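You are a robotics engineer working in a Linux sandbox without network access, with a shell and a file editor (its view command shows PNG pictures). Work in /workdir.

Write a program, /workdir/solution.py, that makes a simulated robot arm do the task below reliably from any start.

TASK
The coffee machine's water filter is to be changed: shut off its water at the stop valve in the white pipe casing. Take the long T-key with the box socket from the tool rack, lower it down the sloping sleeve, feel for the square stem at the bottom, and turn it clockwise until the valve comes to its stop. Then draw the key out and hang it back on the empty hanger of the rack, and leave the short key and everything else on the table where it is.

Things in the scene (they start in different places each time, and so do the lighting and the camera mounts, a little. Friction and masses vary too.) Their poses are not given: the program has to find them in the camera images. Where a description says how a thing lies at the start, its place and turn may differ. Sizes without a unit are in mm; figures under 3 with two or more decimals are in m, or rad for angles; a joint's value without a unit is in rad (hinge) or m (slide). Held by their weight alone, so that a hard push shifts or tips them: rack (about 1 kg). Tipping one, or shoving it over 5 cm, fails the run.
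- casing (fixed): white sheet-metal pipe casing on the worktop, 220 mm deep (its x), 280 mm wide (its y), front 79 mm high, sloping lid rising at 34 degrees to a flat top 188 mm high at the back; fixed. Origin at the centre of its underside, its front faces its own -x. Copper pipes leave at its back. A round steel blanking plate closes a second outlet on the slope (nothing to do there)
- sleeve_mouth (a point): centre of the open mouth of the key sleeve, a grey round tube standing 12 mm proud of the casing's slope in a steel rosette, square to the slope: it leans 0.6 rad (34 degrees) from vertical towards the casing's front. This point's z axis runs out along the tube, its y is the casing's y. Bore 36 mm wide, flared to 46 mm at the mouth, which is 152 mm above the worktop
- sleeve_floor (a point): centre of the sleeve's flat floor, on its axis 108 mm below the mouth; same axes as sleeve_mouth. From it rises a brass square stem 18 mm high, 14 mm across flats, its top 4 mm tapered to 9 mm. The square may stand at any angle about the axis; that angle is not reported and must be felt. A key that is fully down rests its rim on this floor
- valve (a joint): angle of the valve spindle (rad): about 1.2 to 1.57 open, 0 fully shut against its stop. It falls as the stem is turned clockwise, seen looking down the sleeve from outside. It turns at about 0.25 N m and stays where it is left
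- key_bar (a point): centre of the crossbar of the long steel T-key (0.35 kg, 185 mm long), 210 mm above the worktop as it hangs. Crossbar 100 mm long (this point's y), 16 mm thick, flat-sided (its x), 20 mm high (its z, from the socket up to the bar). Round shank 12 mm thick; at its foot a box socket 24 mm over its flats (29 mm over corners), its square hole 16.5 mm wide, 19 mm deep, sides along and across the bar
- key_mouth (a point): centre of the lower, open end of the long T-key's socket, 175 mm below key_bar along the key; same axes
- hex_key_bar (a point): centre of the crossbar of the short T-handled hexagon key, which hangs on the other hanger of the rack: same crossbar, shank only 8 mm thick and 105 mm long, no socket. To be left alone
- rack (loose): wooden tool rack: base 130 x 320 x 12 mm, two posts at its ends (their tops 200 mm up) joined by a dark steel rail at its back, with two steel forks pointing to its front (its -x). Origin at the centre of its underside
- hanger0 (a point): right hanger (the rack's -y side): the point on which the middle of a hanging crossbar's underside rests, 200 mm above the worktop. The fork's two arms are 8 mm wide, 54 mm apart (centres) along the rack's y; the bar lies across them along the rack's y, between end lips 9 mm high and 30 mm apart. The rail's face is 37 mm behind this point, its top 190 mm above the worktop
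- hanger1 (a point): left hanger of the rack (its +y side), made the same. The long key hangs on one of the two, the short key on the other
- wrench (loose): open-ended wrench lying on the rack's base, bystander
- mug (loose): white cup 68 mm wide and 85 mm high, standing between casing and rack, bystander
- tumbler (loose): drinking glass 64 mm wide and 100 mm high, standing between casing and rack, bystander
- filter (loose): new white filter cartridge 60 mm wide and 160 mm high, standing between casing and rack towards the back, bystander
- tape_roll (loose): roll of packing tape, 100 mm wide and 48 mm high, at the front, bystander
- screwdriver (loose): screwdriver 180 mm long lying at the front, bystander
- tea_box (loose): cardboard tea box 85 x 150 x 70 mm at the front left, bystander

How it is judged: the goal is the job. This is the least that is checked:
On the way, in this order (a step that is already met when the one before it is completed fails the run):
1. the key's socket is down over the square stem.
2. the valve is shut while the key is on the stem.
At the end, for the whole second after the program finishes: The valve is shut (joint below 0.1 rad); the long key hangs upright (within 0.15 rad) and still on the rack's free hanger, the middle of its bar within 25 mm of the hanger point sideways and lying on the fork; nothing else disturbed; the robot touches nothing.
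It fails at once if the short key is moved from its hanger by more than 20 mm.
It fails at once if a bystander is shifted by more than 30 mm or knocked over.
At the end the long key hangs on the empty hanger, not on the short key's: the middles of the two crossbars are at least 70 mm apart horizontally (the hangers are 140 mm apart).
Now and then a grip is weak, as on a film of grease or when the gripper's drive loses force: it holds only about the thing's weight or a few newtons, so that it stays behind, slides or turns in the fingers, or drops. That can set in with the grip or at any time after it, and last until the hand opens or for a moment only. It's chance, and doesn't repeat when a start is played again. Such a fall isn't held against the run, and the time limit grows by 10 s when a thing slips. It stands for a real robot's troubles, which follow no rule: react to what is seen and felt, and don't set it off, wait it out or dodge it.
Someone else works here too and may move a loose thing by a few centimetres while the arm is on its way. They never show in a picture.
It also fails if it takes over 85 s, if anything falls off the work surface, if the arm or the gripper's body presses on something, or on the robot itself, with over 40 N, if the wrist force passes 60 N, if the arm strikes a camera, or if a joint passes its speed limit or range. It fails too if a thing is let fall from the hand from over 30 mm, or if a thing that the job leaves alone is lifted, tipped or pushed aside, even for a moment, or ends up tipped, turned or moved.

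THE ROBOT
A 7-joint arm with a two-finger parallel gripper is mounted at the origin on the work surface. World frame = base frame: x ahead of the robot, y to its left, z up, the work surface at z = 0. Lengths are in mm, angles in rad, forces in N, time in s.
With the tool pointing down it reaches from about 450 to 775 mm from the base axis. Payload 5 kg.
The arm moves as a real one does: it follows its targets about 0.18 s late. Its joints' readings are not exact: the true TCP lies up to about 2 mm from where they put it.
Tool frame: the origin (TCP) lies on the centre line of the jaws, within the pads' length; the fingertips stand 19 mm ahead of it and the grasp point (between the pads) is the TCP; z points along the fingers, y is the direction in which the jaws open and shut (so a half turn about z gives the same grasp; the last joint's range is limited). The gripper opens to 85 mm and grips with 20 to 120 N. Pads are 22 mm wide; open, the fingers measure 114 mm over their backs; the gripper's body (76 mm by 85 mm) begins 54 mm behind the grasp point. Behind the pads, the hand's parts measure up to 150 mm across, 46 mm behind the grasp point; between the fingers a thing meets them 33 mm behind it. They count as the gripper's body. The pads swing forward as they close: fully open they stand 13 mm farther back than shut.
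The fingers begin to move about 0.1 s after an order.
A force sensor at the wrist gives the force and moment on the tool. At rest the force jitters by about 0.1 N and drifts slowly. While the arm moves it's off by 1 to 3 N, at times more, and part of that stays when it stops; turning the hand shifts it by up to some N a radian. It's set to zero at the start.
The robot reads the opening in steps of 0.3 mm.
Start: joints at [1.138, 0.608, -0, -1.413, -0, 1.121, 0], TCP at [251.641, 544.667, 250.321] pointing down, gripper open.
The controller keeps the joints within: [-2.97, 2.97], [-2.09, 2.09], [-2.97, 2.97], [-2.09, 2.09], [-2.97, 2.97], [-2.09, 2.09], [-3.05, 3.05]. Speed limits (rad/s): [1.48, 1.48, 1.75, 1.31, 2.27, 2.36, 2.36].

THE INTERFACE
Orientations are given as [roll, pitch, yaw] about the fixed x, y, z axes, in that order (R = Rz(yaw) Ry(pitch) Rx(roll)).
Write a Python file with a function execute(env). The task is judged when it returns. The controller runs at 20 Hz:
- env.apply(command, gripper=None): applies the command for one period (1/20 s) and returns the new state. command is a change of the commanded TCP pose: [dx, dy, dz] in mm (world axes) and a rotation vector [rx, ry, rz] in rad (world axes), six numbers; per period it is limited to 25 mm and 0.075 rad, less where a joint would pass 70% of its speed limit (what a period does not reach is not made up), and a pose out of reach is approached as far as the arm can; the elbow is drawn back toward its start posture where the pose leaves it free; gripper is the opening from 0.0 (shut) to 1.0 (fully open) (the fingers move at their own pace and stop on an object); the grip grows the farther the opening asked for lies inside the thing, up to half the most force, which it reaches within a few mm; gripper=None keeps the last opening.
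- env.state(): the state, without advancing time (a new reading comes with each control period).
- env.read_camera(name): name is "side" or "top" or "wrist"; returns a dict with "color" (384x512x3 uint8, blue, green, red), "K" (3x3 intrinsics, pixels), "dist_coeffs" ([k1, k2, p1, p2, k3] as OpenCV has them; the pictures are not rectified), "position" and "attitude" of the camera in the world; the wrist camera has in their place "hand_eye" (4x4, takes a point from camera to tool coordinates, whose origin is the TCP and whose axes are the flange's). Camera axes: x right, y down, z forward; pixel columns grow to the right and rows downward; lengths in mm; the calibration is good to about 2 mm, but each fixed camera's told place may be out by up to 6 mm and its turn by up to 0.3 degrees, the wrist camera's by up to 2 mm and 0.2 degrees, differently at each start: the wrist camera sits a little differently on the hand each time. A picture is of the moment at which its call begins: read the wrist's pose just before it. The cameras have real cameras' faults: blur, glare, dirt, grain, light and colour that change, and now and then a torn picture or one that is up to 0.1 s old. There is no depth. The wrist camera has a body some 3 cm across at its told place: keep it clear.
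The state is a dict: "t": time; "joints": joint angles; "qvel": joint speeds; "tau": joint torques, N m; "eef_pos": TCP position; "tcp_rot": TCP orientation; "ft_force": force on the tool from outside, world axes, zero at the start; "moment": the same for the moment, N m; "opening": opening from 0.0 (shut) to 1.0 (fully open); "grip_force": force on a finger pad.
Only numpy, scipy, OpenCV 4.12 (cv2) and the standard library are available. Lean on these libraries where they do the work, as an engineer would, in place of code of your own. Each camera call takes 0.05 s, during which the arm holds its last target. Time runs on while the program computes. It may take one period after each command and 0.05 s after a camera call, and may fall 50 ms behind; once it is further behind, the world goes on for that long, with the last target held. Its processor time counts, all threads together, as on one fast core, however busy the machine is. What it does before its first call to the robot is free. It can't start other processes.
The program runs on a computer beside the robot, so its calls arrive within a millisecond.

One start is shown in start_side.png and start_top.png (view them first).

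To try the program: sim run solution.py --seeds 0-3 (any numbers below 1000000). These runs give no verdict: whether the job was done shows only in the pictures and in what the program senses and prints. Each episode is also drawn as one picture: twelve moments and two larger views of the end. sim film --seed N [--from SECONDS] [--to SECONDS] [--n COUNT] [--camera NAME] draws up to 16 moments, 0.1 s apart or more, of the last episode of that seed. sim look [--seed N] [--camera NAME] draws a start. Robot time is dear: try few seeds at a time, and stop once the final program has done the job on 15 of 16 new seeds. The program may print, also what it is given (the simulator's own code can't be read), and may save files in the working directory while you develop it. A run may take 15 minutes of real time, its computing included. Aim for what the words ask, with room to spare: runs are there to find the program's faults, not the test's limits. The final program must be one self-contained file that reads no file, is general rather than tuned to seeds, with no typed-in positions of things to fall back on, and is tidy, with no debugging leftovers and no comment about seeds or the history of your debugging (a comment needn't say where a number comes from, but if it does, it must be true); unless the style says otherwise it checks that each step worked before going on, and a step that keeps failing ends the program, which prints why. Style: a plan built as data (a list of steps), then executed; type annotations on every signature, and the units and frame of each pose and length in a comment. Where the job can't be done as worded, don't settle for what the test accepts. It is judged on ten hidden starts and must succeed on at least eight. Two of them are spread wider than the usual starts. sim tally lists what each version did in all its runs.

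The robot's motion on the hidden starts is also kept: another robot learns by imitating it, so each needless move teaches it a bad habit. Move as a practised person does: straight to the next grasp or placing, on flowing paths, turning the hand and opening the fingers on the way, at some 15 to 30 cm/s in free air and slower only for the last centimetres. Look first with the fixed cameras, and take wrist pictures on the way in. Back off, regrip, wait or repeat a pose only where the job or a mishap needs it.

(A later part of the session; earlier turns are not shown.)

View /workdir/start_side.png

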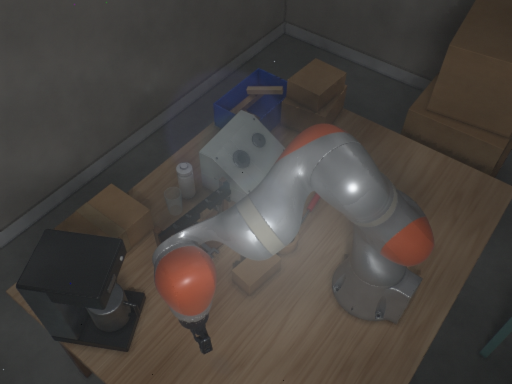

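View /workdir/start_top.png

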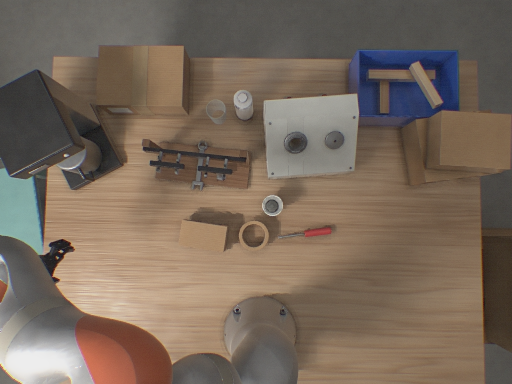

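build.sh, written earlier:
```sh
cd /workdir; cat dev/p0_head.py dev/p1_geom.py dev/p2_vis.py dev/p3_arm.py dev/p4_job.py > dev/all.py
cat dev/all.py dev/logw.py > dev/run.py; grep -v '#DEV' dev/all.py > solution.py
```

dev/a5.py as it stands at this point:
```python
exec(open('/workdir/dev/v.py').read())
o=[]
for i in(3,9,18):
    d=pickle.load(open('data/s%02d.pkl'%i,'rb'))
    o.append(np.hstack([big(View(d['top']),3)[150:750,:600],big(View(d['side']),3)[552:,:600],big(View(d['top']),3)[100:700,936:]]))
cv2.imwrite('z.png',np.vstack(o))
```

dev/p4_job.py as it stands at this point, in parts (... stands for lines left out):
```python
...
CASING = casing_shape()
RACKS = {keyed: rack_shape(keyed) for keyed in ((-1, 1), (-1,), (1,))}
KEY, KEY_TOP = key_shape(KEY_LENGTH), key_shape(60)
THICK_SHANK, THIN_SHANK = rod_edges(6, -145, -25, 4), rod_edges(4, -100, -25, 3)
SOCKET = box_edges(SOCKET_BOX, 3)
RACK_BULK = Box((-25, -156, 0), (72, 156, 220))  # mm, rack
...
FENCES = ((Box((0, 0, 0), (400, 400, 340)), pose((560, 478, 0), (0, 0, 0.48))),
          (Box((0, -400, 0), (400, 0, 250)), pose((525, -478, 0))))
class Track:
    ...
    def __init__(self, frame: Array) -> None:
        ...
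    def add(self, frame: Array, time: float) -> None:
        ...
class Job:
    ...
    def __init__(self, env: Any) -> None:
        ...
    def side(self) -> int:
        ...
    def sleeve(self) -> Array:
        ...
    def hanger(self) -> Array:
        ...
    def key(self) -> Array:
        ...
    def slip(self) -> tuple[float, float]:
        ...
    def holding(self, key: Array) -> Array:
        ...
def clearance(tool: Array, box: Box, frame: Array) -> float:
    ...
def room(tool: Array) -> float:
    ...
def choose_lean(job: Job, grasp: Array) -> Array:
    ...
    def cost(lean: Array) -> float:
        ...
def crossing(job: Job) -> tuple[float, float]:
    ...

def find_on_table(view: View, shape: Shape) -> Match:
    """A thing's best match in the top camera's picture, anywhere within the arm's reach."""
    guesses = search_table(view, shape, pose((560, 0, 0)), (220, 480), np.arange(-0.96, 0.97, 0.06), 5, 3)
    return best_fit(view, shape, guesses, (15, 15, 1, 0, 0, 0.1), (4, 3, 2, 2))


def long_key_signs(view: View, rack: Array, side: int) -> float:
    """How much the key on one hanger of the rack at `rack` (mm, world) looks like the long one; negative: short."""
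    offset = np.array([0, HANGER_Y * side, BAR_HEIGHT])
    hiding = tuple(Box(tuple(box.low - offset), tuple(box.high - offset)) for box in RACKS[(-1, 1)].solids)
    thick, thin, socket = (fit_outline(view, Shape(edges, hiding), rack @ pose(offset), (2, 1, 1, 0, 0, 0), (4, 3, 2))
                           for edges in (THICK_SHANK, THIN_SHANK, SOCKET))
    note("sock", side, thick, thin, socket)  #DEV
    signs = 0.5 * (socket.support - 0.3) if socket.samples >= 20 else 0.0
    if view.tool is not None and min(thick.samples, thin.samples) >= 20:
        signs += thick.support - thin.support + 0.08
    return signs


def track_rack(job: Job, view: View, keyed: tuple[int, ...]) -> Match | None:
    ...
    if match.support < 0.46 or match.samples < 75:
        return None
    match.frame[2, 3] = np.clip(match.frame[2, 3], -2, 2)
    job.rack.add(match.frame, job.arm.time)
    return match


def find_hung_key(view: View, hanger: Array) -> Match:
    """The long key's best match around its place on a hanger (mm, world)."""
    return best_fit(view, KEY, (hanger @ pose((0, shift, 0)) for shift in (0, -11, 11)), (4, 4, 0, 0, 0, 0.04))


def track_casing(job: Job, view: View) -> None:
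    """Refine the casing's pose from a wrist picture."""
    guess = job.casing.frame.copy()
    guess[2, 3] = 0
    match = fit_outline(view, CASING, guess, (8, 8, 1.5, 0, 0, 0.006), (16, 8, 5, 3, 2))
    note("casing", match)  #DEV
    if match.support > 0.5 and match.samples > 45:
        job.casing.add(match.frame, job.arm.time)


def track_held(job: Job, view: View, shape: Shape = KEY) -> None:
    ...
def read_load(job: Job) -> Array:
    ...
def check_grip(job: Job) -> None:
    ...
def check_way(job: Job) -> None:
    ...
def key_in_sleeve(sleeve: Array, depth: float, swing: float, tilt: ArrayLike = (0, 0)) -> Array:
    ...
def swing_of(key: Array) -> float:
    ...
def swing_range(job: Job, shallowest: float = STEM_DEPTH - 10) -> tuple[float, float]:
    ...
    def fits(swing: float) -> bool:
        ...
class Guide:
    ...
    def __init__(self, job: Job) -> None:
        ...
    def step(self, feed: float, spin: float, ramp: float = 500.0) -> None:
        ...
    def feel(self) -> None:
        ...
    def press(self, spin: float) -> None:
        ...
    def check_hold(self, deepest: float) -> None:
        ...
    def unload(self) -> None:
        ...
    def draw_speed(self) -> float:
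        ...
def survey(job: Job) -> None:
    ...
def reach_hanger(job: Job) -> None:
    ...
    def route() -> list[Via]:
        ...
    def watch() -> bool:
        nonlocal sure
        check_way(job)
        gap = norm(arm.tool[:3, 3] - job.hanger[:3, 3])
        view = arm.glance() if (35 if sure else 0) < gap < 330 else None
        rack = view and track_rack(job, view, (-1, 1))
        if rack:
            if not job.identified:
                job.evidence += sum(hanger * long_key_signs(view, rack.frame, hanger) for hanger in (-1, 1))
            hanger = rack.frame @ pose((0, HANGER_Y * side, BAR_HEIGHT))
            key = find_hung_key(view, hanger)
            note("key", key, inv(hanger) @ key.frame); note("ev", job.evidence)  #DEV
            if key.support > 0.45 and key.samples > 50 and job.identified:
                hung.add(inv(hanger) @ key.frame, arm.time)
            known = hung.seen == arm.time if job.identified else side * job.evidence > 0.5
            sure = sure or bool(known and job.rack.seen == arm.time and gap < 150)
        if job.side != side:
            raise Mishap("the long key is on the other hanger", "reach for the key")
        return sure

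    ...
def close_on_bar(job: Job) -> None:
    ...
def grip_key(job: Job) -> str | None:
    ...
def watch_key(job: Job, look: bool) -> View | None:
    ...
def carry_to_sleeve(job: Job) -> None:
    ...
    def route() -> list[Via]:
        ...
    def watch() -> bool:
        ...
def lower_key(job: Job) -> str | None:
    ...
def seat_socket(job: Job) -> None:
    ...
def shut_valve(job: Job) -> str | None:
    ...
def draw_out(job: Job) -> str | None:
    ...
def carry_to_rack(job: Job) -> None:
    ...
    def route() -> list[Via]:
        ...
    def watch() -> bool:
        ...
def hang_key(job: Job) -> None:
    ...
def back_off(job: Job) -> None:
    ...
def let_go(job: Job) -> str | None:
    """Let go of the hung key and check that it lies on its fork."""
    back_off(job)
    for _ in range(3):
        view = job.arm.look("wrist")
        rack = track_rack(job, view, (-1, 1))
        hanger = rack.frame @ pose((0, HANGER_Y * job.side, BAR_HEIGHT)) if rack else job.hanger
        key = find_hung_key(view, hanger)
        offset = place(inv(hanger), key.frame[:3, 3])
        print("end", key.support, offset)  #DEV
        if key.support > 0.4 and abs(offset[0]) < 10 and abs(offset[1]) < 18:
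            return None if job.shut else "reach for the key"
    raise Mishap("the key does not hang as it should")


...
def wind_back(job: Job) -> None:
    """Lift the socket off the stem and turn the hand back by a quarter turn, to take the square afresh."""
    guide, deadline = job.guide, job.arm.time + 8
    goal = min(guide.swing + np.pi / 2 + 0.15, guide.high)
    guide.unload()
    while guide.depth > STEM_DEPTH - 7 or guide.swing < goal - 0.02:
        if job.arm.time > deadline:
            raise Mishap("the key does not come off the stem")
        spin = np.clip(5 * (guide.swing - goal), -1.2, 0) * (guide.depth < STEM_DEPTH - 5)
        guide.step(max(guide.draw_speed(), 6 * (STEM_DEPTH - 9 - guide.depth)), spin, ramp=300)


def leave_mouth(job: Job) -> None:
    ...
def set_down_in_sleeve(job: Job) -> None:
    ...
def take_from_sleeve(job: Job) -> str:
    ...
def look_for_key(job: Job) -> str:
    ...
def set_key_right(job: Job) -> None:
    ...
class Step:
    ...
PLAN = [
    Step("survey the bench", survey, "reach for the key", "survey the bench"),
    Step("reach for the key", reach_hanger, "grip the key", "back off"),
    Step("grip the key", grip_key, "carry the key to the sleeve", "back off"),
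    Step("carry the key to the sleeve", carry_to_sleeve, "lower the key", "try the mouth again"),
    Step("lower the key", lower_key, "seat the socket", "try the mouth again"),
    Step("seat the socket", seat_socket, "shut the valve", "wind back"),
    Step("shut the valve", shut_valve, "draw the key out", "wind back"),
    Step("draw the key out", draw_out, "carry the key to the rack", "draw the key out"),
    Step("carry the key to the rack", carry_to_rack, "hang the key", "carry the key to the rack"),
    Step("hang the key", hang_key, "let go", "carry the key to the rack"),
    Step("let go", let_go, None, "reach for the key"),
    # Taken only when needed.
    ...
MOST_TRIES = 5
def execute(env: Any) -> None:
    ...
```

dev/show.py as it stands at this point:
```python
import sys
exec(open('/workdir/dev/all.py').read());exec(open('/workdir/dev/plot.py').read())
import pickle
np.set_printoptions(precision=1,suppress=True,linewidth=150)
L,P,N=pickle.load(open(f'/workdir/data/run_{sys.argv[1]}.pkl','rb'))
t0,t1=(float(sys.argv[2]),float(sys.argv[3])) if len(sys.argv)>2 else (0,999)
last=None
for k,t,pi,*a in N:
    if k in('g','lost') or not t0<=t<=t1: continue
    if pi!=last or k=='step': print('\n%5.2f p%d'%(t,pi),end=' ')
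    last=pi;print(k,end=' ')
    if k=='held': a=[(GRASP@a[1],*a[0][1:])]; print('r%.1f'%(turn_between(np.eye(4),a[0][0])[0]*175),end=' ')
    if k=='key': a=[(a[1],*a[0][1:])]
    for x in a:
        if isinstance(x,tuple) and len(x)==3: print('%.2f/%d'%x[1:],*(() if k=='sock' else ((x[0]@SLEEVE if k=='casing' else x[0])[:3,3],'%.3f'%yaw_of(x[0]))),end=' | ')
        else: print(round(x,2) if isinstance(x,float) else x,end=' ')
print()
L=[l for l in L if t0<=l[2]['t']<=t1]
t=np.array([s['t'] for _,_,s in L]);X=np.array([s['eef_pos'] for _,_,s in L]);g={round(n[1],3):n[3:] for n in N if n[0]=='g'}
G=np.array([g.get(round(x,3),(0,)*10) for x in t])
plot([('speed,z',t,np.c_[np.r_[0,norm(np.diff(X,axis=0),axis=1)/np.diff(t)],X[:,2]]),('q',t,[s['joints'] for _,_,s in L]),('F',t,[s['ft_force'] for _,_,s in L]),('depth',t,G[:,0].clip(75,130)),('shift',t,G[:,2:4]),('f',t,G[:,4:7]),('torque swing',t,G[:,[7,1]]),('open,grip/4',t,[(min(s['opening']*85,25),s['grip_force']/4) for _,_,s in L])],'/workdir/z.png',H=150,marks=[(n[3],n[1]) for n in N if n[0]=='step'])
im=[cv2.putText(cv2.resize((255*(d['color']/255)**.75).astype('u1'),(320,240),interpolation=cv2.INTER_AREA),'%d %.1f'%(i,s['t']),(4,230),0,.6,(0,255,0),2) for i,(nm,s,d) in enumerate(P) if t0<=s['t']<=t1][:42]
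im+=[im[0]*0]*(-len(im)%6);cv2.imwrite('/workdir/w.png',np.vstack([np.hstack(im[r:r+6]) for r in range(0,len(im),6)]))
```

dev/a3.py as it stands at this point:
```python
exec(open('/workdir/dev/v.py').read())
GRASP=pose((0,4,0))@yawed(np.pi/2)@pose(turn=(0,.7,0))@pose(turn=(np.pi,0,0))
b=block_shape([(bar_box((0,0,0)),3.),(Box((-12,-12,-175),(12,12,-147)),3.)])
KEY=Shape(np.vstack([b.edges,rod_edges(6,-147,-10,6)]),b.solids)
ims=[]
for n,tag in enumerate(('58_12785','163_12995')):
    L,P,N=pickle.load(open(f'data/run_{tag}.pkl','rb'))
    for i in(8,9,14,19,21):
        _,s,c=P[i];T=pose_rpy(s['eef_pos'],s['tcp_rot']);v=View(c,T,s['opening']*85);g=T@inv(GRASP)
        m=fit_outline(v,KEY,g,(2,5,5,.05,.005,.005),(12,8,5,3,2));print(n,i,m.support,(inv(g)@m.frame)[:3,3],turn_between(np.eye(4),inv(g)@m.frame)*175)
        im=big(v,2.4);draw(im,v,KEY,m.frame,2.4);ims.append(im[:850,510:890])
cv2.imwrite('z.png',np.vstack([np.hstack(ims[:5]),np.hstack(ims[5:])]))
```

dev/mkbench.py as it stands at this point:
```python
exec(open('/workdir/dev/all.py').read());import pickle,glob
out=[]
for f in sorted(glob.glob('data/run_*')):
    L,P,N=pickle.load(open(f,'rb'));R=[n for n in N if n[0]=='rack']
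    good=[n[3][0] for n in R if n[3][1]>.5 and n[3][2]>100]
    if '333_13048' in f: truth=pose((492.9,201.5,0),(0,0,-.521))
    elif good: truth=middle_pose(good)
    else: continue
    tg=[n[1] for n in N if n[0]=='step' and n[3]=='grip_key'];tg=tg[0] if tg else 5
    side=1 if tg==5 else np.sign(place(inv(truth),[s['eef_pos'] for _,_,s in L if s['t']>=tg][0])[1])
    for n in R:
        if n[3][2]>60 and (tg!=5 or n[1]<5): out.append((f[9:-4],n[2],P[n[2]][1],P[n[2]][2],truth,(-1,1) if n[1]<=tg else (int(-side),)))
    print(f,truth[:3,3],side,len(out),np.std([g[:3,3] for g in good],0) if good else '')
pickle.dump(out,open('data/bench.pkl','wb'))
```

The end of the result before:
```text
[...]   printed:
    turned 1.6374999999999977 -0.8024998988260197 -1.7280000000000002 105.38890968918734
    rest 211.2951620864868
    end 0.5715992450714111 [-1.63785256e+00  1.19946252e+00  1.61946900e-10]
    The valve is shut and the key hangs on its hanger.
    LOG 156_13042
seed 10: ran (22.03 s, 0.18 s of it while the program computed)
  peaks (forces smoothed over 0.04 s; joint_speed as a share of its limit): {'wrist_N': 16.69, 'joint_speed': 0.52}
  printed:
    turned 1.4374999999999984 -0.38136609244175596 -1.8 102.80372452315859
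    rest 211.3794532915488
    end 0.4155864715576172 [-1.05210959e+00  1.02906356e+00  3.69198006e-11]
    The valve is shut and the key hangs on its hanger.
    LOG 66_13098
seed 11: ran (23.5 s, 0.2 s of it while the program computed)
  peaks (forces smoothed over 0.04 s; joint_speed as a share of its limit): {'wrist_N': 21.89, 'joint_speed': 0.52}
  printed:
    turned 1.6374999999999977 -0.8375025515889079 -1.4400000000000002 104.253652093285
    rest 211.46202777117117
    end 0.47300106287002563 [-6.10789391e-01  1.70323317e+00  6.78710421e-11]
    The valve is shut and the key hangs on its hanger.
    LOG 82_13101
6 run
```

```bash
cd /workdir; python3 dev/show.py 165_13057 8 34 | tail -20
```

View /workdir/z.png

```text

 8.26 p17 held r0.6 0.74/116 [-0.1 -0.3  1. ] 0.000 | casing 0.88/37 [568.8 213.6 151.5] -0.468 | 
 8.56 p18 held r0.4 0.67/116 [ 0.2 -0.5  0.9] 0.000 | casing 0.92/48 [568.3 213.  151.1] -0.469 | 
 8.86 p19 held r0.2 0.74/116 [ 0.2 -0.4  0.6] 0.000 | casing 0.89/63 [568.3 210.8 150.7] -0.470 | 
 9.11 p19 step lower the key 
10.81 p19 step seat the socket 
15.61 p19 step shut the valve 
16.76 p19 step wind back 
18.91 p19 step seat the socket 
24.76 p19 step wind back 
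26.91 p19 step seat the socket 
32.76 p19 step wind back
```

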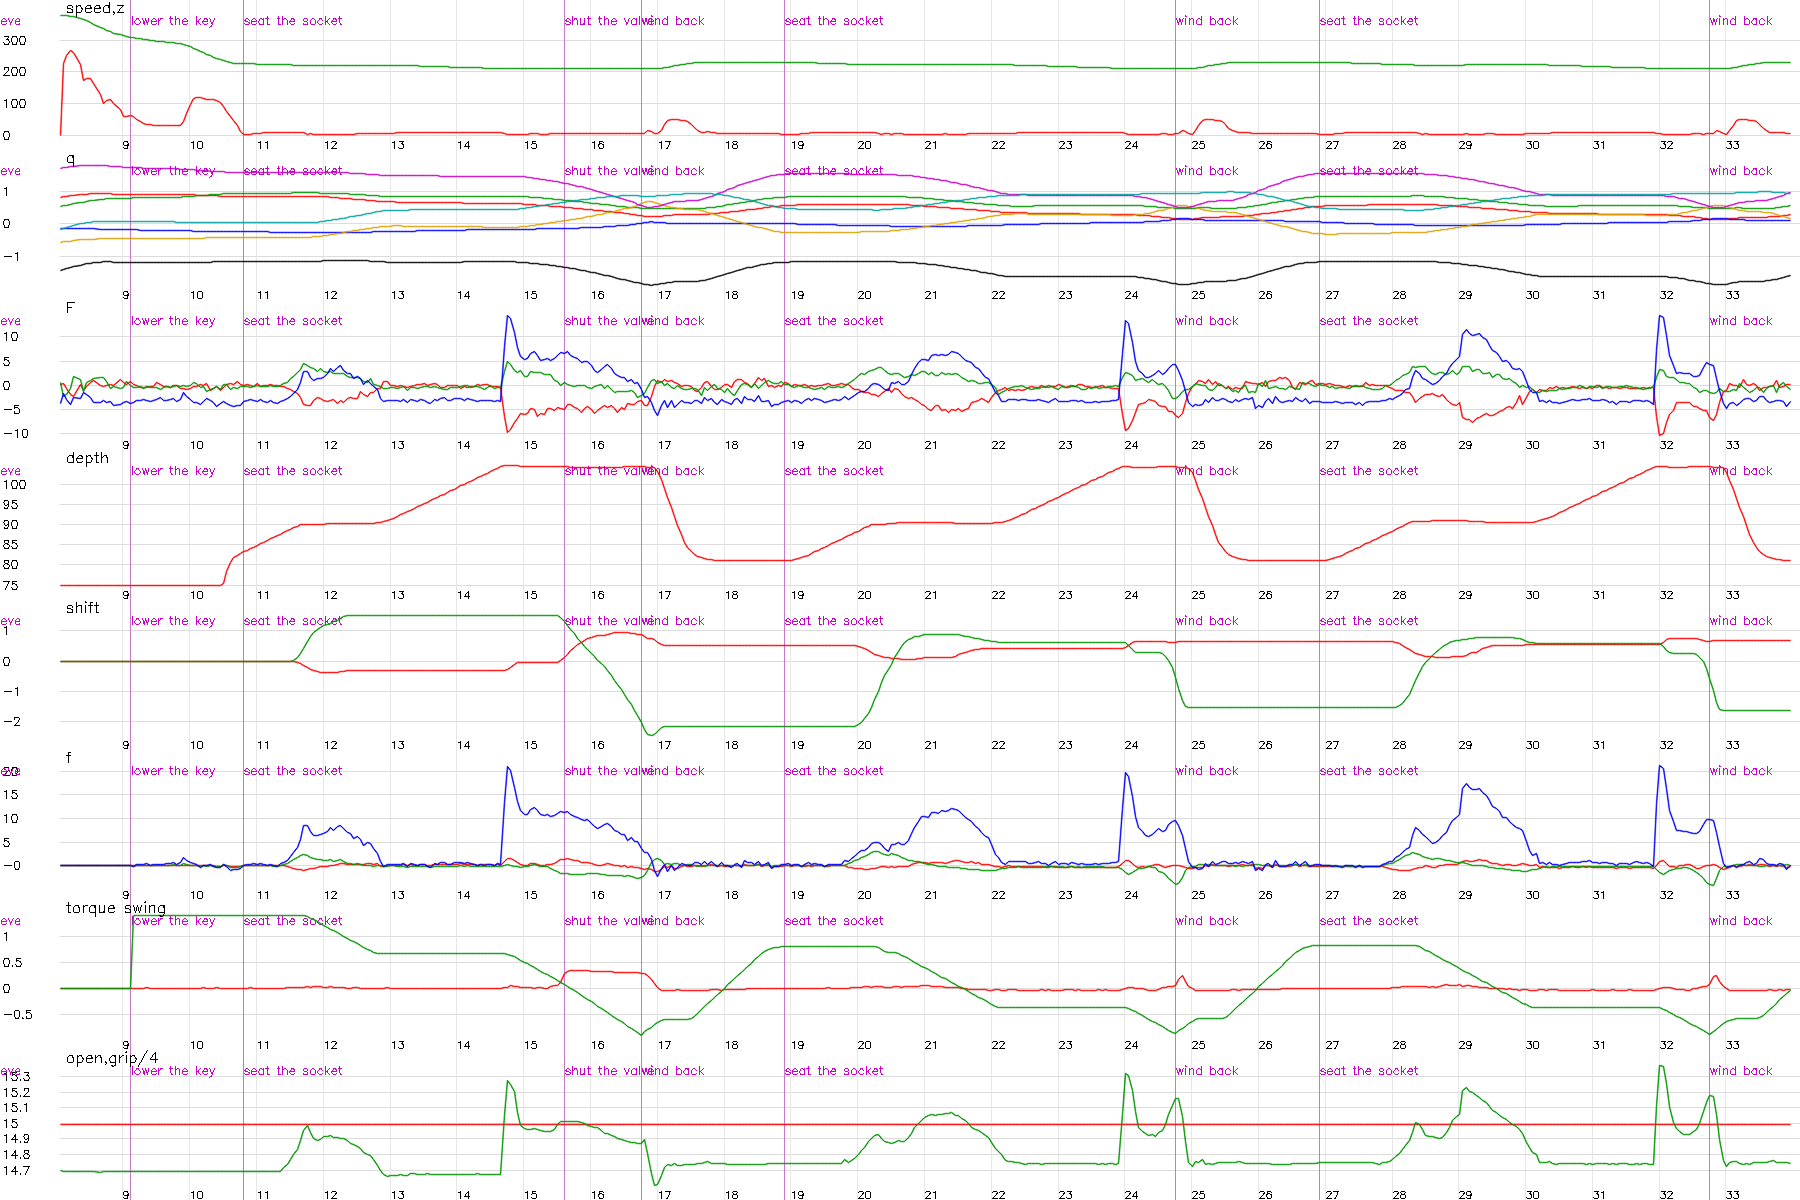

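```bash
cd /workdir; cat > dev/ed.py <<'E'
class F:
    def __init__(s,n): s.n='/workdir/dev/'+n;s.t=open(s.n).read()
    def __call__(s,a,b):
        assert a in s.t,a
        s.t=s.t.replace(a,b);open(s.n,'w').write(s.t)
    def between(s,a,b,new):
        i=s.t.index(a);j=s.t.index(b,i);s.t=s.t[:i]+new+s.t[j:];open(s.n,'w').write(s.t)
E
python3 - <<'E'
exec(open('dev/ed.py').read());R=F('p4_job.py')
R("np.pi / 2 + 0.15","np.pi / 2 + 0.4")
R("        job.casing.add(match.frame, job.arm.time)","        to_worktop = -job.sleeve[:3, 2] / job.sleeve[2, 2] * match.frame[2, 3]\n        job.casing.add(pose(to_worktop) @ match.frame, job.arm.time)")
R('''def long_key_signs(''','''@cache
def rack_around(side: int) -> tuple[Box, ...]:
    """The rack's parts and both crossbars, as seen from the key on the given hanger (mm, key frame)."""
    offset = np.array([0, HANGER_Y * side, BAR_HEIGHT])
    return tuple(Box(tuple(box.low - offset), tuple(box.high - offset)) for box in RACKS[(-side,)].solids)


def long_key_signs(''')
R("The rack's parts and both crossbars, as seen from the key on the given hanger","The rack's parts and the other key's crossbar, around the key on the given hanger")
R.between("    offset = np.array([0, HANGER_Y * side, BAR_HEIGHT])\n    hiding","    note(\"sock\"",'''    hanger, hiding = rack @ pose((0, HANGER_Y * side, BAR_HEIGHT)), (*rack_around(side), bar_box((0, 0, 0)))
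    thick, thin, socket = (fit_outline(view, Shape(edges, hiding), hanger, (2, 1, 1, 0, 0, 0), (4, 3, 2))
                           for edges in (THICK_SHANK, THIN_SHANK, SOCKET))
''')
R.between("def find_hung_key","def track_casing",'''def find_hung_key(view: View, rack: Array, side: int) -> Match:
    """The long key's best match on a hanger of the rack at `rack` (mm, world); its pose (mm) is relative to
    that of a key hanging true."""
    hanger, shape = rack @ pose((0, HANGER_Y * side, BAR_HEIGHT)), Shape(KEY.edges, KEY.solids + rack_around(side))
    match = best_fit(view, shape, (hanger @ pose((0, shift, 0)) for shift in (0, -11, 11)), (4, 4, 0, 0, 0, 0.04))
    return Match(inv(hanger) @ match.frame, match.support, match.samples)


''')
R.between("            if not job.identified:\n","            known = ",'''            if job.identified:
                key = find_hung_key(view, rack.frame, side)
                note("key", key, key.frame)  #DEV
                if key.support > 0.42 and key.samples > 40:
                    hung.add(key.frame, arm.time)
            else:
                job.evidence += sum(hanger * long_key_signs(view, rack.frame, hanger) for hanger in (-1, 1))
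                note("ev", job.evidence)  #DEV
''')
R.between("        hanger = rack.frame @ pose((0, HANGER_Y * job.side, BAR_HEIGHT)) if rack","            return None if job.shut",'''        key = find_hung_key(view, (rack or job.rack).frame, job.side)
        print("end", round(key.support, 2), key.samples, key.frame[:2, 3].round(1))  #DEV
        if key.support > 0.38 and abs(key.frame[0, 3]) < 10 and abs(key.frame[1, 3]) < 18:
''')
E
sh dev/build.sh; sim run dev/run.py --seeds 3,12-22 | grep -v -e drawn -e printed
```

```text
seed 3: ran (33.54 s, 0.19 s of it while the program computed)
  peaks (forces smoothed over 0.04 s; joint_speed as a share of its limit): {'wrist_N': 13.08, 'joint_speed': 0.49}
    turned 1.537499999999998 0.08844553759064208 -0.8640000000000001 105.25689498311955
    rest 211.0768408791504
    end 0.56 137 [-0.1 -1.9]
    The valve is shut and the key hangs on its hanger.
    LOG 165_13057
seed 12: ran (25.06 s, 0.21 s of it while the program computed)
  peaks (forces smoothed over 0.04 s; joint_speed as a share of its limit): {'wrist_N': 16.17, 'joint_speed': 0.54}
    turned 1.587499999999998 -0.36250019857641025 -1.2960000000000003 107.19923147975851
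    rest 210.88164229730128
    end 0.68 163 [-0.2 -0.3]
    The valve is shut and the key hangs on its hanger.
    LOG 230_12927
seed 13: ran (23.8 s, 0.2 s of it while the program computed)
  peaks (forces smoothed over 0.04 s; joint_speed as a share of its limit): {'wrist_N': 19.89, 'joint_speed': 0.45}
    turned 1.537499999999998 -0.13250007415247328 -1.368 105.91605538181322
    rest 210.15759080916433
    end 0.45 128 [-0.5 12.1]
    The valve is shut and the key hangs on its hanger.
    LOG 135_13062
seed 14: ran (25.54 s, 0.19 s of it while the program computed)
  peaks (forces smoothed over 0.04 s; joint_speed as a share of its limit): {'wrist_N': 21.42, 'joint_speed': 0.42}
    turned 1.4124999999999985 -0.25749996204800585 -1.6560000000000001 107.15151507408878
    rest 210.39492579698867
    end 0.53 128 [-0.5 11.2]
    The valve is shut and the key hangs on its hanger.
    LOG 159_12970
seed 15: ran (26.6 s, 0.2 s of it while the program computed)
  peaks (forces smoothed over 0.04 s; joint_speed as a share of its limit): {'wrist_N': 22.71, 'joint_speed': 0.49}
    turned 1.4124999999999985 -1.196944632899936 -1.8 104.88624007568549
    rest 212.08200359746476
    end 0.46 136 [-0.6  1.5]
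    The valve is shut and the key hangs on its hanger.
    LOG 203_13048
seed 16: ran (25.63 s, 0.18 s of it while the program computed)
  peaks (forces smoothed over 0.04 s; joint_speed as a share of its limit): {'wrist_N': 12.28, 'joint_speed': 0.45}
    turned 1.4174999999999986 0.17250059069577317 -1.4400000000000002 105.58035680749637
    rest 210.74032306640044
    end 0.43 136 [ 0.2 -0.1]
    The valve is shut and the key hangs on its hanger.
    LOG -64_13017
seed 17: ran (23.7 s, 0.2 s of it while the program computed)
  peaks (forces smoothed over 0.04 s; joint_speed as a share of its limit): {'wrist_N': 23.5, 'joint_speed': 0.51}
    turned 1.4624999999999984 -1.0251604598306396 -1.8 106.02570204288958
    rest 210.42304051986835
    end 0.67 157 [0.  0.8]
    The valve is shut and the key hangs on its hanger.
    LOG 281_12897
seed 18: ran (24.44 s, 0.29 s of it while the program computed)
  peaks (forces smoothed over 0.04 s; joint_speed as a share of its limit): {'wrist_N': 15.53, 'joint_speed': 0.44}
    turned 1.587499999999998 -0.9384998546104012 -1.2240000000000002 106.68316321395164
    rest 211.63657703926992
    end 0.52 139 [-1.7  0.2]
    The valve is shut and the key hangs on its hanger.
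    LOG -10_13027
seed 19: ran (23.58 s, 0.18 s of it while the program computed)
  peaks (forces smoothed over 0.04 s; joint_speed as a share of its limit): {'wrist_N': 17.36, 'joint_speed': 0.43}
    turned 1.3374999999999988 -0.4915594693617473 -1.08 106.21167324143549
    rest 210.39162854883563
    end 0.52 134 [-1.3  0.3]
    The valve is shut and the key hangs on its hanger.
    LOG 86_12985
seed 20: ran (24.97 s, 0.17 s of it while the program computed)
  peaks (forces smoothed over 0.04 s; joint_speed as a share of its limit): {'wrist_N': 17.41, 'joint_speed': 0.43}
    turned 1.5124999999999982 -0.18249995300601718 -1.368 106.94271526750354
    rest 210.12714153911165
    end 0.54 137 [ 0.3 -0.2]
    The valve is shut and the key hangs on its hanger.
    LOG 332_13057
seed 21: ran (25.39 s, 0.19 s of it while the program computed)
  peaks (forces smoothed over 0.04 s; joint_speed as a share of its limit): {'wrist_N': 15.89, 'joint_speed': 0.55}
    turned 2.3024999999999953 -1.6314999999904676 -1.8 105.60968391261595
    rest 210.9330543696758
    end 0.58 141 [-0.2 -1.5]
    The valve is shut and the key hangs on its hanger.
    LOG 325_12894
seed 22: ran (25.06 s, 0.21 s of it while the program computed)
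  peaks (forces smoothed over 0.04 s; joint_speed as a share of its limit): {'wrist_N': 16.0, 'joint_speed': 0.44}
    turned 1.6874999999999976 -0.3225014374160971 -1.5120000000000002 107.24968246247873
    rest 210.7227879873516
    end 0.52 129 [  1.2 -10.1]
    The valve is shut and the key hangs on its hanger.
    LOG 41_12768
12 run
```

```bash
cd /workdir; python3 dev/show.py 325_12894 8 20 | tail -8; cat > dev/endv.py <<'E'
import sys,pickle
exec(open('/workdir/dev/all.py').read())
ims=[]
for tag in sys.argv[1:]:
    L,P,N=pickle.load(open(f'data/run_{tag}.pkl','rb'));_,s,c=P[-1];v=View(c,pose_rpy(s['eef_pos'],s['tcp_rot']),s['opening']*85)
    r=[n for n in N if n[0]=='rack'][-1][3];side=int(np.sign(place(inv(r[0]),place(v.tool,(0,0,60)))[1]));H=r[0]@pose((0,70*side,210))
    sh=Shape(KEY.edges,KEY.solids+rack_around(side));print(r[1:],[(round(m.support,2),m.samples,place(inv(H),m.frame[:3,3]).round(1)) for m in[fit_outline(v,sh,H@pose((0,y,0)),(4,4,0,0,0,.04)) for y in(0,-11,11)]])
    a=v.image-12;im=cv2.resize((255*(a/a.max()).clip(0,1)**.6).astype('u1'),None,fx=3,fy=3,interpolation=cv2.INTER_CUBIC)
    for u in v.pixels(place(H,v.outline(sh,H)[:,:3])): cv2.circle(im,tuple(((u+.5)*3-.5).round().astype(int).tolist()),1,(0,255,0),-1)
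    ims.append(im[:850,620:1070])
cv2.imwrite('w.png',np.hstack(ims))
E
python3 dev/endv.py 135_13062 159_12970 41_12768 -64_13017
```

View /workdir/z.png

View /workdir/w.png

```text
18.09 p21 held r-1.6 0.70/27 [-0.4 -2.1  0.4] 0.000 | 
18.29 p21 step carry the key to the rack 
18.39 p22 held r-1.8 0.63/116 [ 1.1 -1.4  0.8] 0.000 | rack 0.57/108 [524.8 259.5   0.2] -0.562 | 
18.69 p23 held r-1.4 0.67/117 [ 0.7 -1.5  0.7] 0.000 | rack 0.65/239 [526.6 260.3   0.1] -0.568 | 
18.99 p24 held r-1.5 0.68/117 [ 0.4 -1.5  0.3] 0.000 | rack 0.67/166 [526.2 259.5   0.2] -0.572 | 
19.29 p25 held r-1.8 0.77/117 [ 0.2 -1.5  0.2] 0.000 | rack 0.75/121 [523.9 259.6   0.2] -0.563 | 
19.59 p26 held r-2.0 0.76/117 [-0.1 -1.7  0.2] 0.000 | rack 0.74/79 [526.  258.6  -0. ] -0.591 | 
19.89 p27 held r-1.2 0.84/117 [-0.2 -1.9  0.3] 0.000 | rack 0.82/22 [525.4 260.4  -0. ] -0.572 | 
(0.6668022871017456, 150) [(0.4, 137, array([ 1.3, -0.7, -0. ])), (0.43, 138, array([ 1.1, -8.4, -0. ])), (0.45, 129, array([ 0.6, 12.1, -0. ]))]
(0.6499555110931396, 151) [(0.5, 137, array([ 0.8, -1.6, -0. ])), (0.38, 147, array([ 1., -8.,  0.])), (0.5, 129, array([ 0.1, 11.2, -0. ]))]
(0.6030973196029663, 147) [(0.43, 133, array([-0.5,  1.9,  0. ])), (0.49, 128, array([  0.8, -10. ,  -0. ])), (0.35, 143, array([-0.9,  8.5,  0. ]))]
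(0.7100818157196045, 151) [(0.43, 134, array([ 0.7, -0.2, -0. ])), (0.33, 144, array([  0.6, -13.3,  -0. ])), (0.44, 128, array([ 0.1, 10.3, -0. ]))]
```

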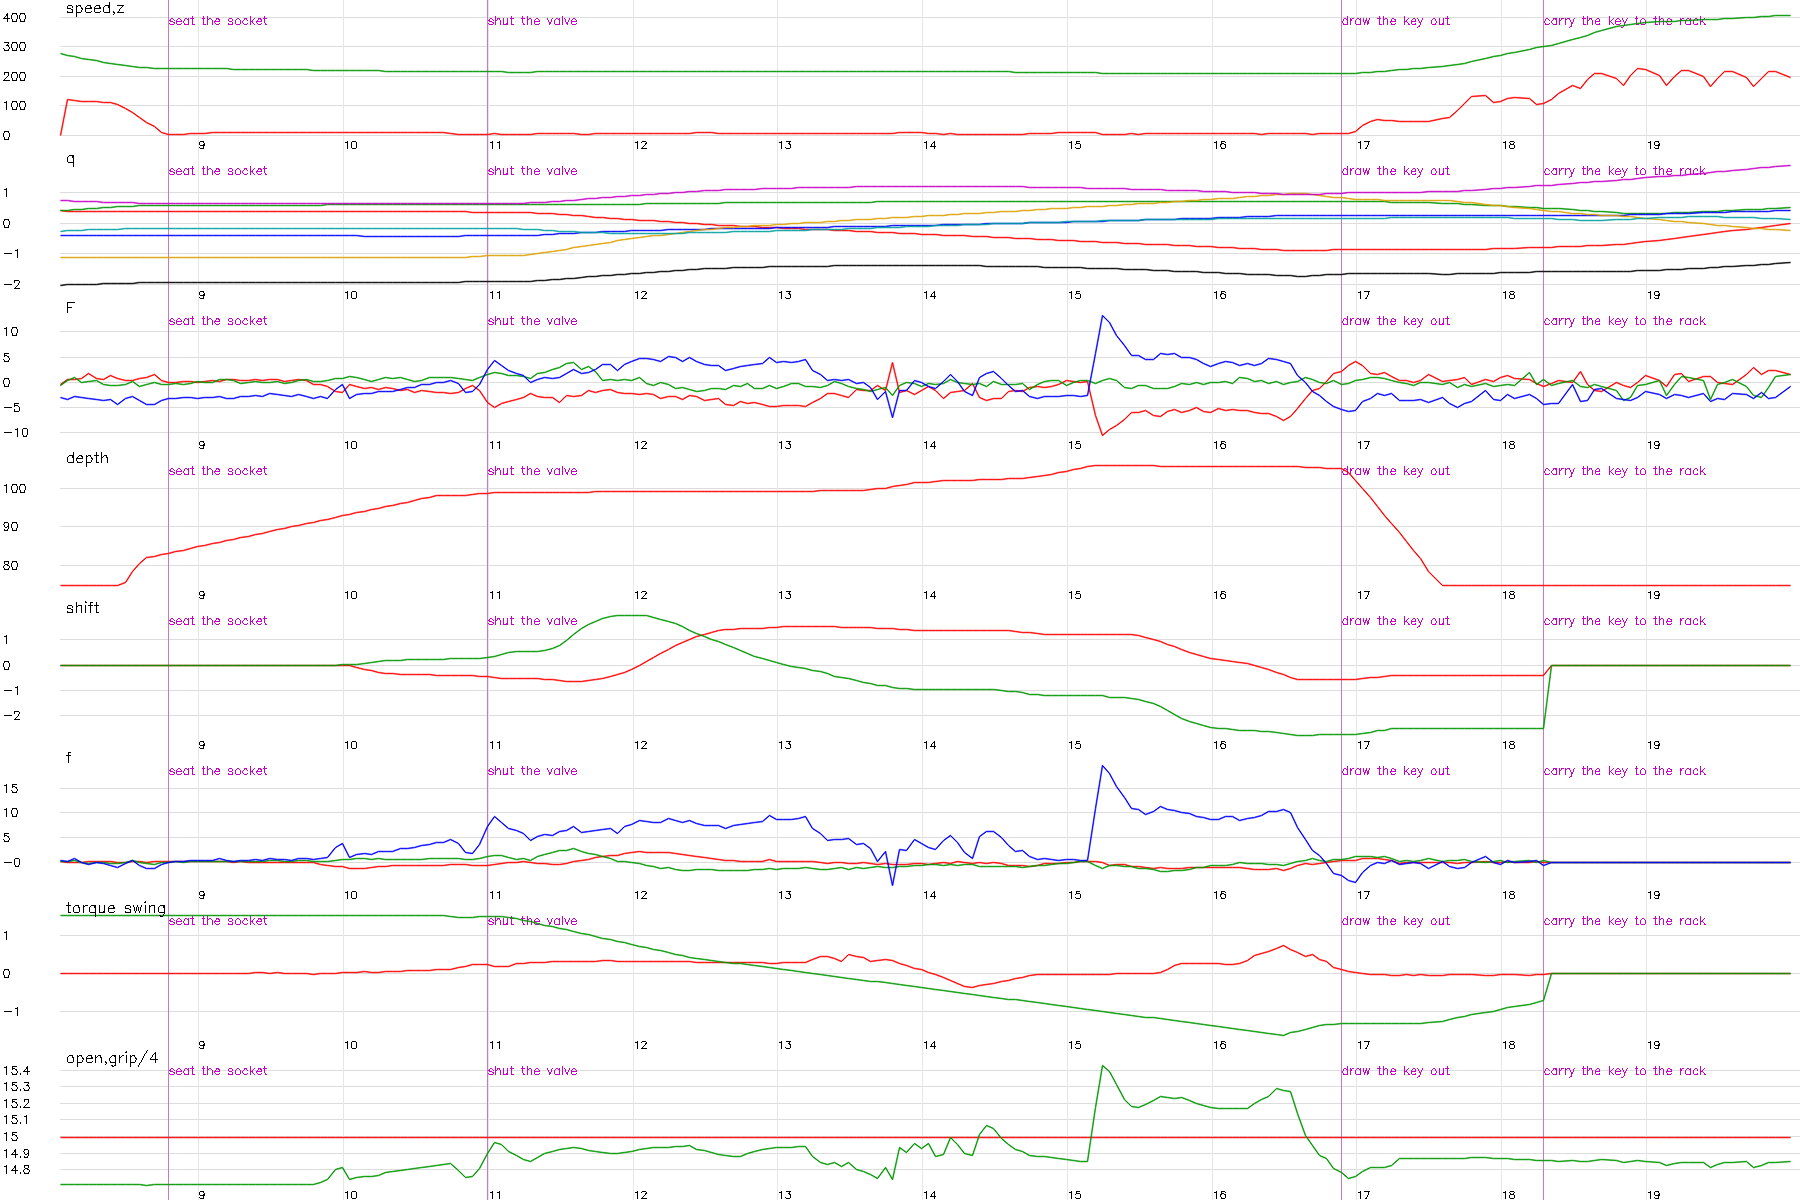

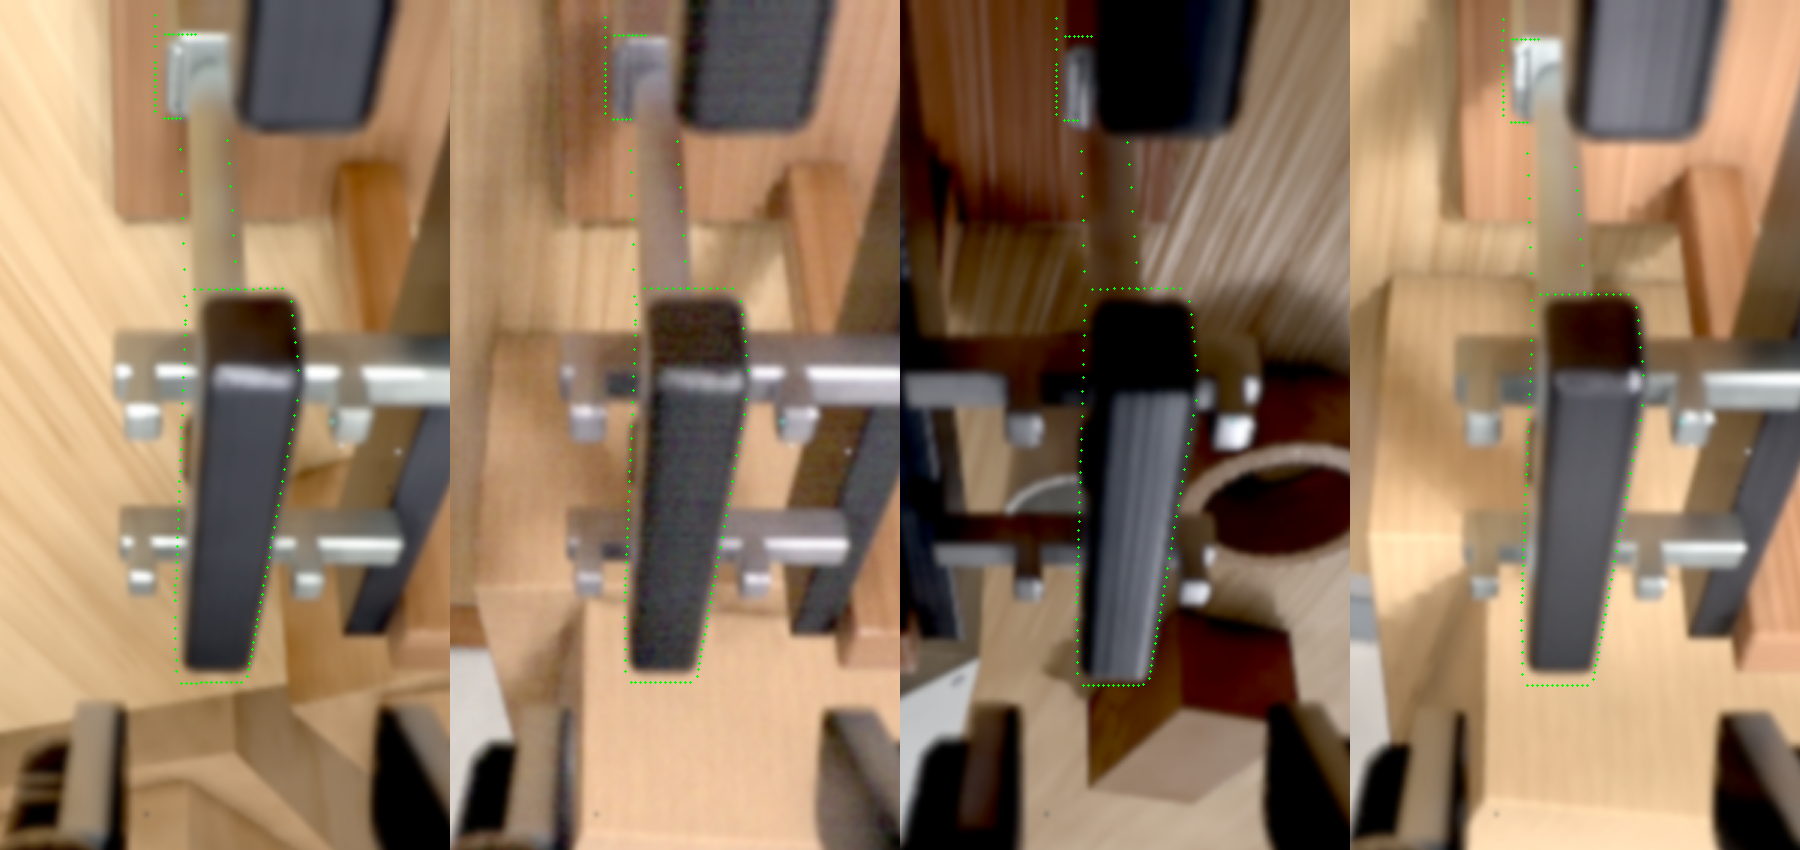

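```bash
cd /workdir; cat > dev/st.py <<'E'
import pickle,glob
exec(open('/workdir/dev/all.py').read());np.set_printoptions(precision=2,suppress=True,linewidth=200)
V=[]
for f in sorted(glob.glob('data/run_*')):
    L,P,N=pickle.load(open(f,'rb'));st=[n for n in N if n[0]=='step'];G=np.array([(n[1],*n[3:]) for n in N if n[0]=='g'])
    td=[n[1] for n in st if n[3]=='draw the key out']
    if not td: continue
    ts=[n[1] for n in st if n[3]=='shut the valve'][-1];g=G[(G[:,0]>ts)&(G[:,0]<td[0])];k=g[:,2].argmin()
    lost=np.array([n[3:] for n in N if n[0]=='lost'])
    print(f[9:-4].ljust(10),'%.2f'%np.median(g[:k,8]),'%.2f'%g[:max(k-14,1),8].max(),g[k-10:k+3,8],'lost',lost.max(0),'pull %.0f'%G[:,7].min(),'shift %.1f'%abs(G[:,3:5]).max())
    _,s,c=P[-1];v=View(c,pose_rpy(s['eef_pos'],s['tcp_rot']),s['opening']*85);r=[n for n in N if n[0]=='rack'][-1][3];side=int(np.sign(place(inv(r[0]),place(v.tool,(0,0,60)))[1]));V.append((v,r[0]@pose((0,70*side,210)),side))
for BAR_HALF in((8,50,10),(7.5,49,9.3),(7.3,48.5,8.8),(7,48,8.5),(7.3,49,8.5),(7.6,48.5,9)):
    K=key_shape(175);o=[]
    for v,H,side in V:
        m=best_fit(v,Shape(K.edges,K.solids+rack_around(side)),[H@pose((0,y,0)) for y in(0,-11,11)],(4,4,1,0,.01,.04));o.append((m.support,abs(place(inv(H),m.frame[:3,3])[1])))
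    o=np.array(o);print(BAR_HALF,o.mean(0),o[:,0].min(),o[:,1].max())
E
python3 dev/st.py
```

```text
-10_13027  0.27 0.30 [0.23 0.23 0.22 0.23 0.24 0.22 0.37 0.47 0.51 0.58 0.67 0.57 0.53] lost [6.67 0.05] pull -4 shift 0.8
-64_13017  0.31 0.33 [0.29 0.29 0.3  0.28 0.3  0.28 0.29 0.46 0.55 0.61 0.69 0.74 0.63] lost [6.82 0.05] pull -3 shift 0.9
135_13062  0.29 0.31 [0.27 0.27 0.26 0.28 0.27 0.27 0.37 0.51 0.52 0.59 0.7  0.67 0.64] lost [7.02 0.05] pull -3 shift 3.3
156_13042  0.33 0.36 [0.28 0.27 0.28 0.27 0.27 0.41 0.49 0.58 0.62 0.46 0.8  0.59 0.49] lost [7.06 0.05] pull -5 shift 2.8
159_12970  0.30 0.35 [0.29 0.29 0.27 0.29 0.28 0.29 0.28 0.46 0.53 0.63 0.7  0.7  0.57] lost [7.05 0.05] pull -2 shift 2.0
165_13057  0.29 0.30 [0.29 0.29 0.29 0.29 0.29 0.3  0.3  0.42 0.55 0.61 0.73 0.62 0.6 ] lost [6.73 0.06] pull -3 shift 2.6
203_13048  0.32 0.34 [0.33 0.33 0.33 0.33 0.33 0.33 0.33 0.44 0.53 0.62 0.68 0.69 0.59] lost [6.75 0.05] pull -3 shift 5.5
230_12927  0.34 0.38 [0.33 0.32 0.33 0.32 0.34 0.34 0.48 0.58 0.62 0.64 0.65 0.82 0.8 ] lost [6.7  0.05] pull -2 shift 3.3
248_12954  0.28 0.29 [0.25 0.26 0.25 0.26 0.26 0.25 0.25 0.42 0.49 0.58 0.66 0.58 0.56] lost [6.73 0.05] pull -3 shift 3.4
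281_12897  0.32 0.34 [0.3  0.3  0.29 0.29 0.28 0.41 0.52 0.59 0.64 0.6  0.74 0.67 0.75] lost [6.28 0.05] pull -4 shift 3.3
325_12894  0.27 0.49 [0.25 0.25 0.24 0.24 0.25 0.35 0.47 0.53 0.57 0.64 0.72 0.61 0.54] lost [10.23  0.05] pull -5 shift 2.8
332_13057  0.33 0.34 [0.28 0.29 0.28 0.29 0.3  0.28 0.3  0.41 0.5  0.61 0.67 0.6  0.55] lost [6.8  0.05] pull -2 shift 1.1
333_13048  0.30 0.31 [0.26 0.27 0.26 0.26 0.25 0.32 0.43 0.49 0.58 0.62 0.66 0.71 0.7 ] lost [7.24 0.05] pull -4 shift 3.2
41_12768   0.32 0.34 [0.32 0.31 0.31 0.29 0.3  0.31 0.41 0.52 0.55 0.64 0.66 0.67 0.59] lost [6.97 0.05] pull -3 shift 0.9
66_13098   0.31 0.33 [0.29 0.28 0.27 0.27 0.27 0.27 0.27 0.42 0.55 0.64 0.68 0.78 0.44] lost [6.42 0.05] pull -2 shift 2.1
82_13101   0.27 0.29 [0.21 0.2  0.2  0.34 0.45 0.46 0.5  0.63 0.61 0.61 0.65 0.6  0.55] lost [7.18 0.05] pull -9 shift 2.4
86_12985   0.31 0.32 [0.32 0.31 0.31 0.3  0.3  0.3  0.39 0.52 0.58 0.65 0.67 0.72 0.61] lost [6.6  0.05] pull -2 shift 0.4
(8, 50, 10) [0.68 1.04] 0.5668511390686035 2.2638003114544176
(7.5, 49, 9.3) [0.72 0.54] 0.5906010270118713 1.7332799834731039
(7.3, 48.5, 8.8) [0.72 0.85] 0.5382570028305054 1.8919574388625042
(7, 48, 8.5) [0.69 1.21] 0.5877087712287903 3.8031778739565993
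(7.3, 49, 8.5) [0.73 0.72] 0.5719901323318481 1.6808249297533373
(7.6, 48.5, 9) [0.73 0.76] 0.5741404891014099 2.0827797189647015
```

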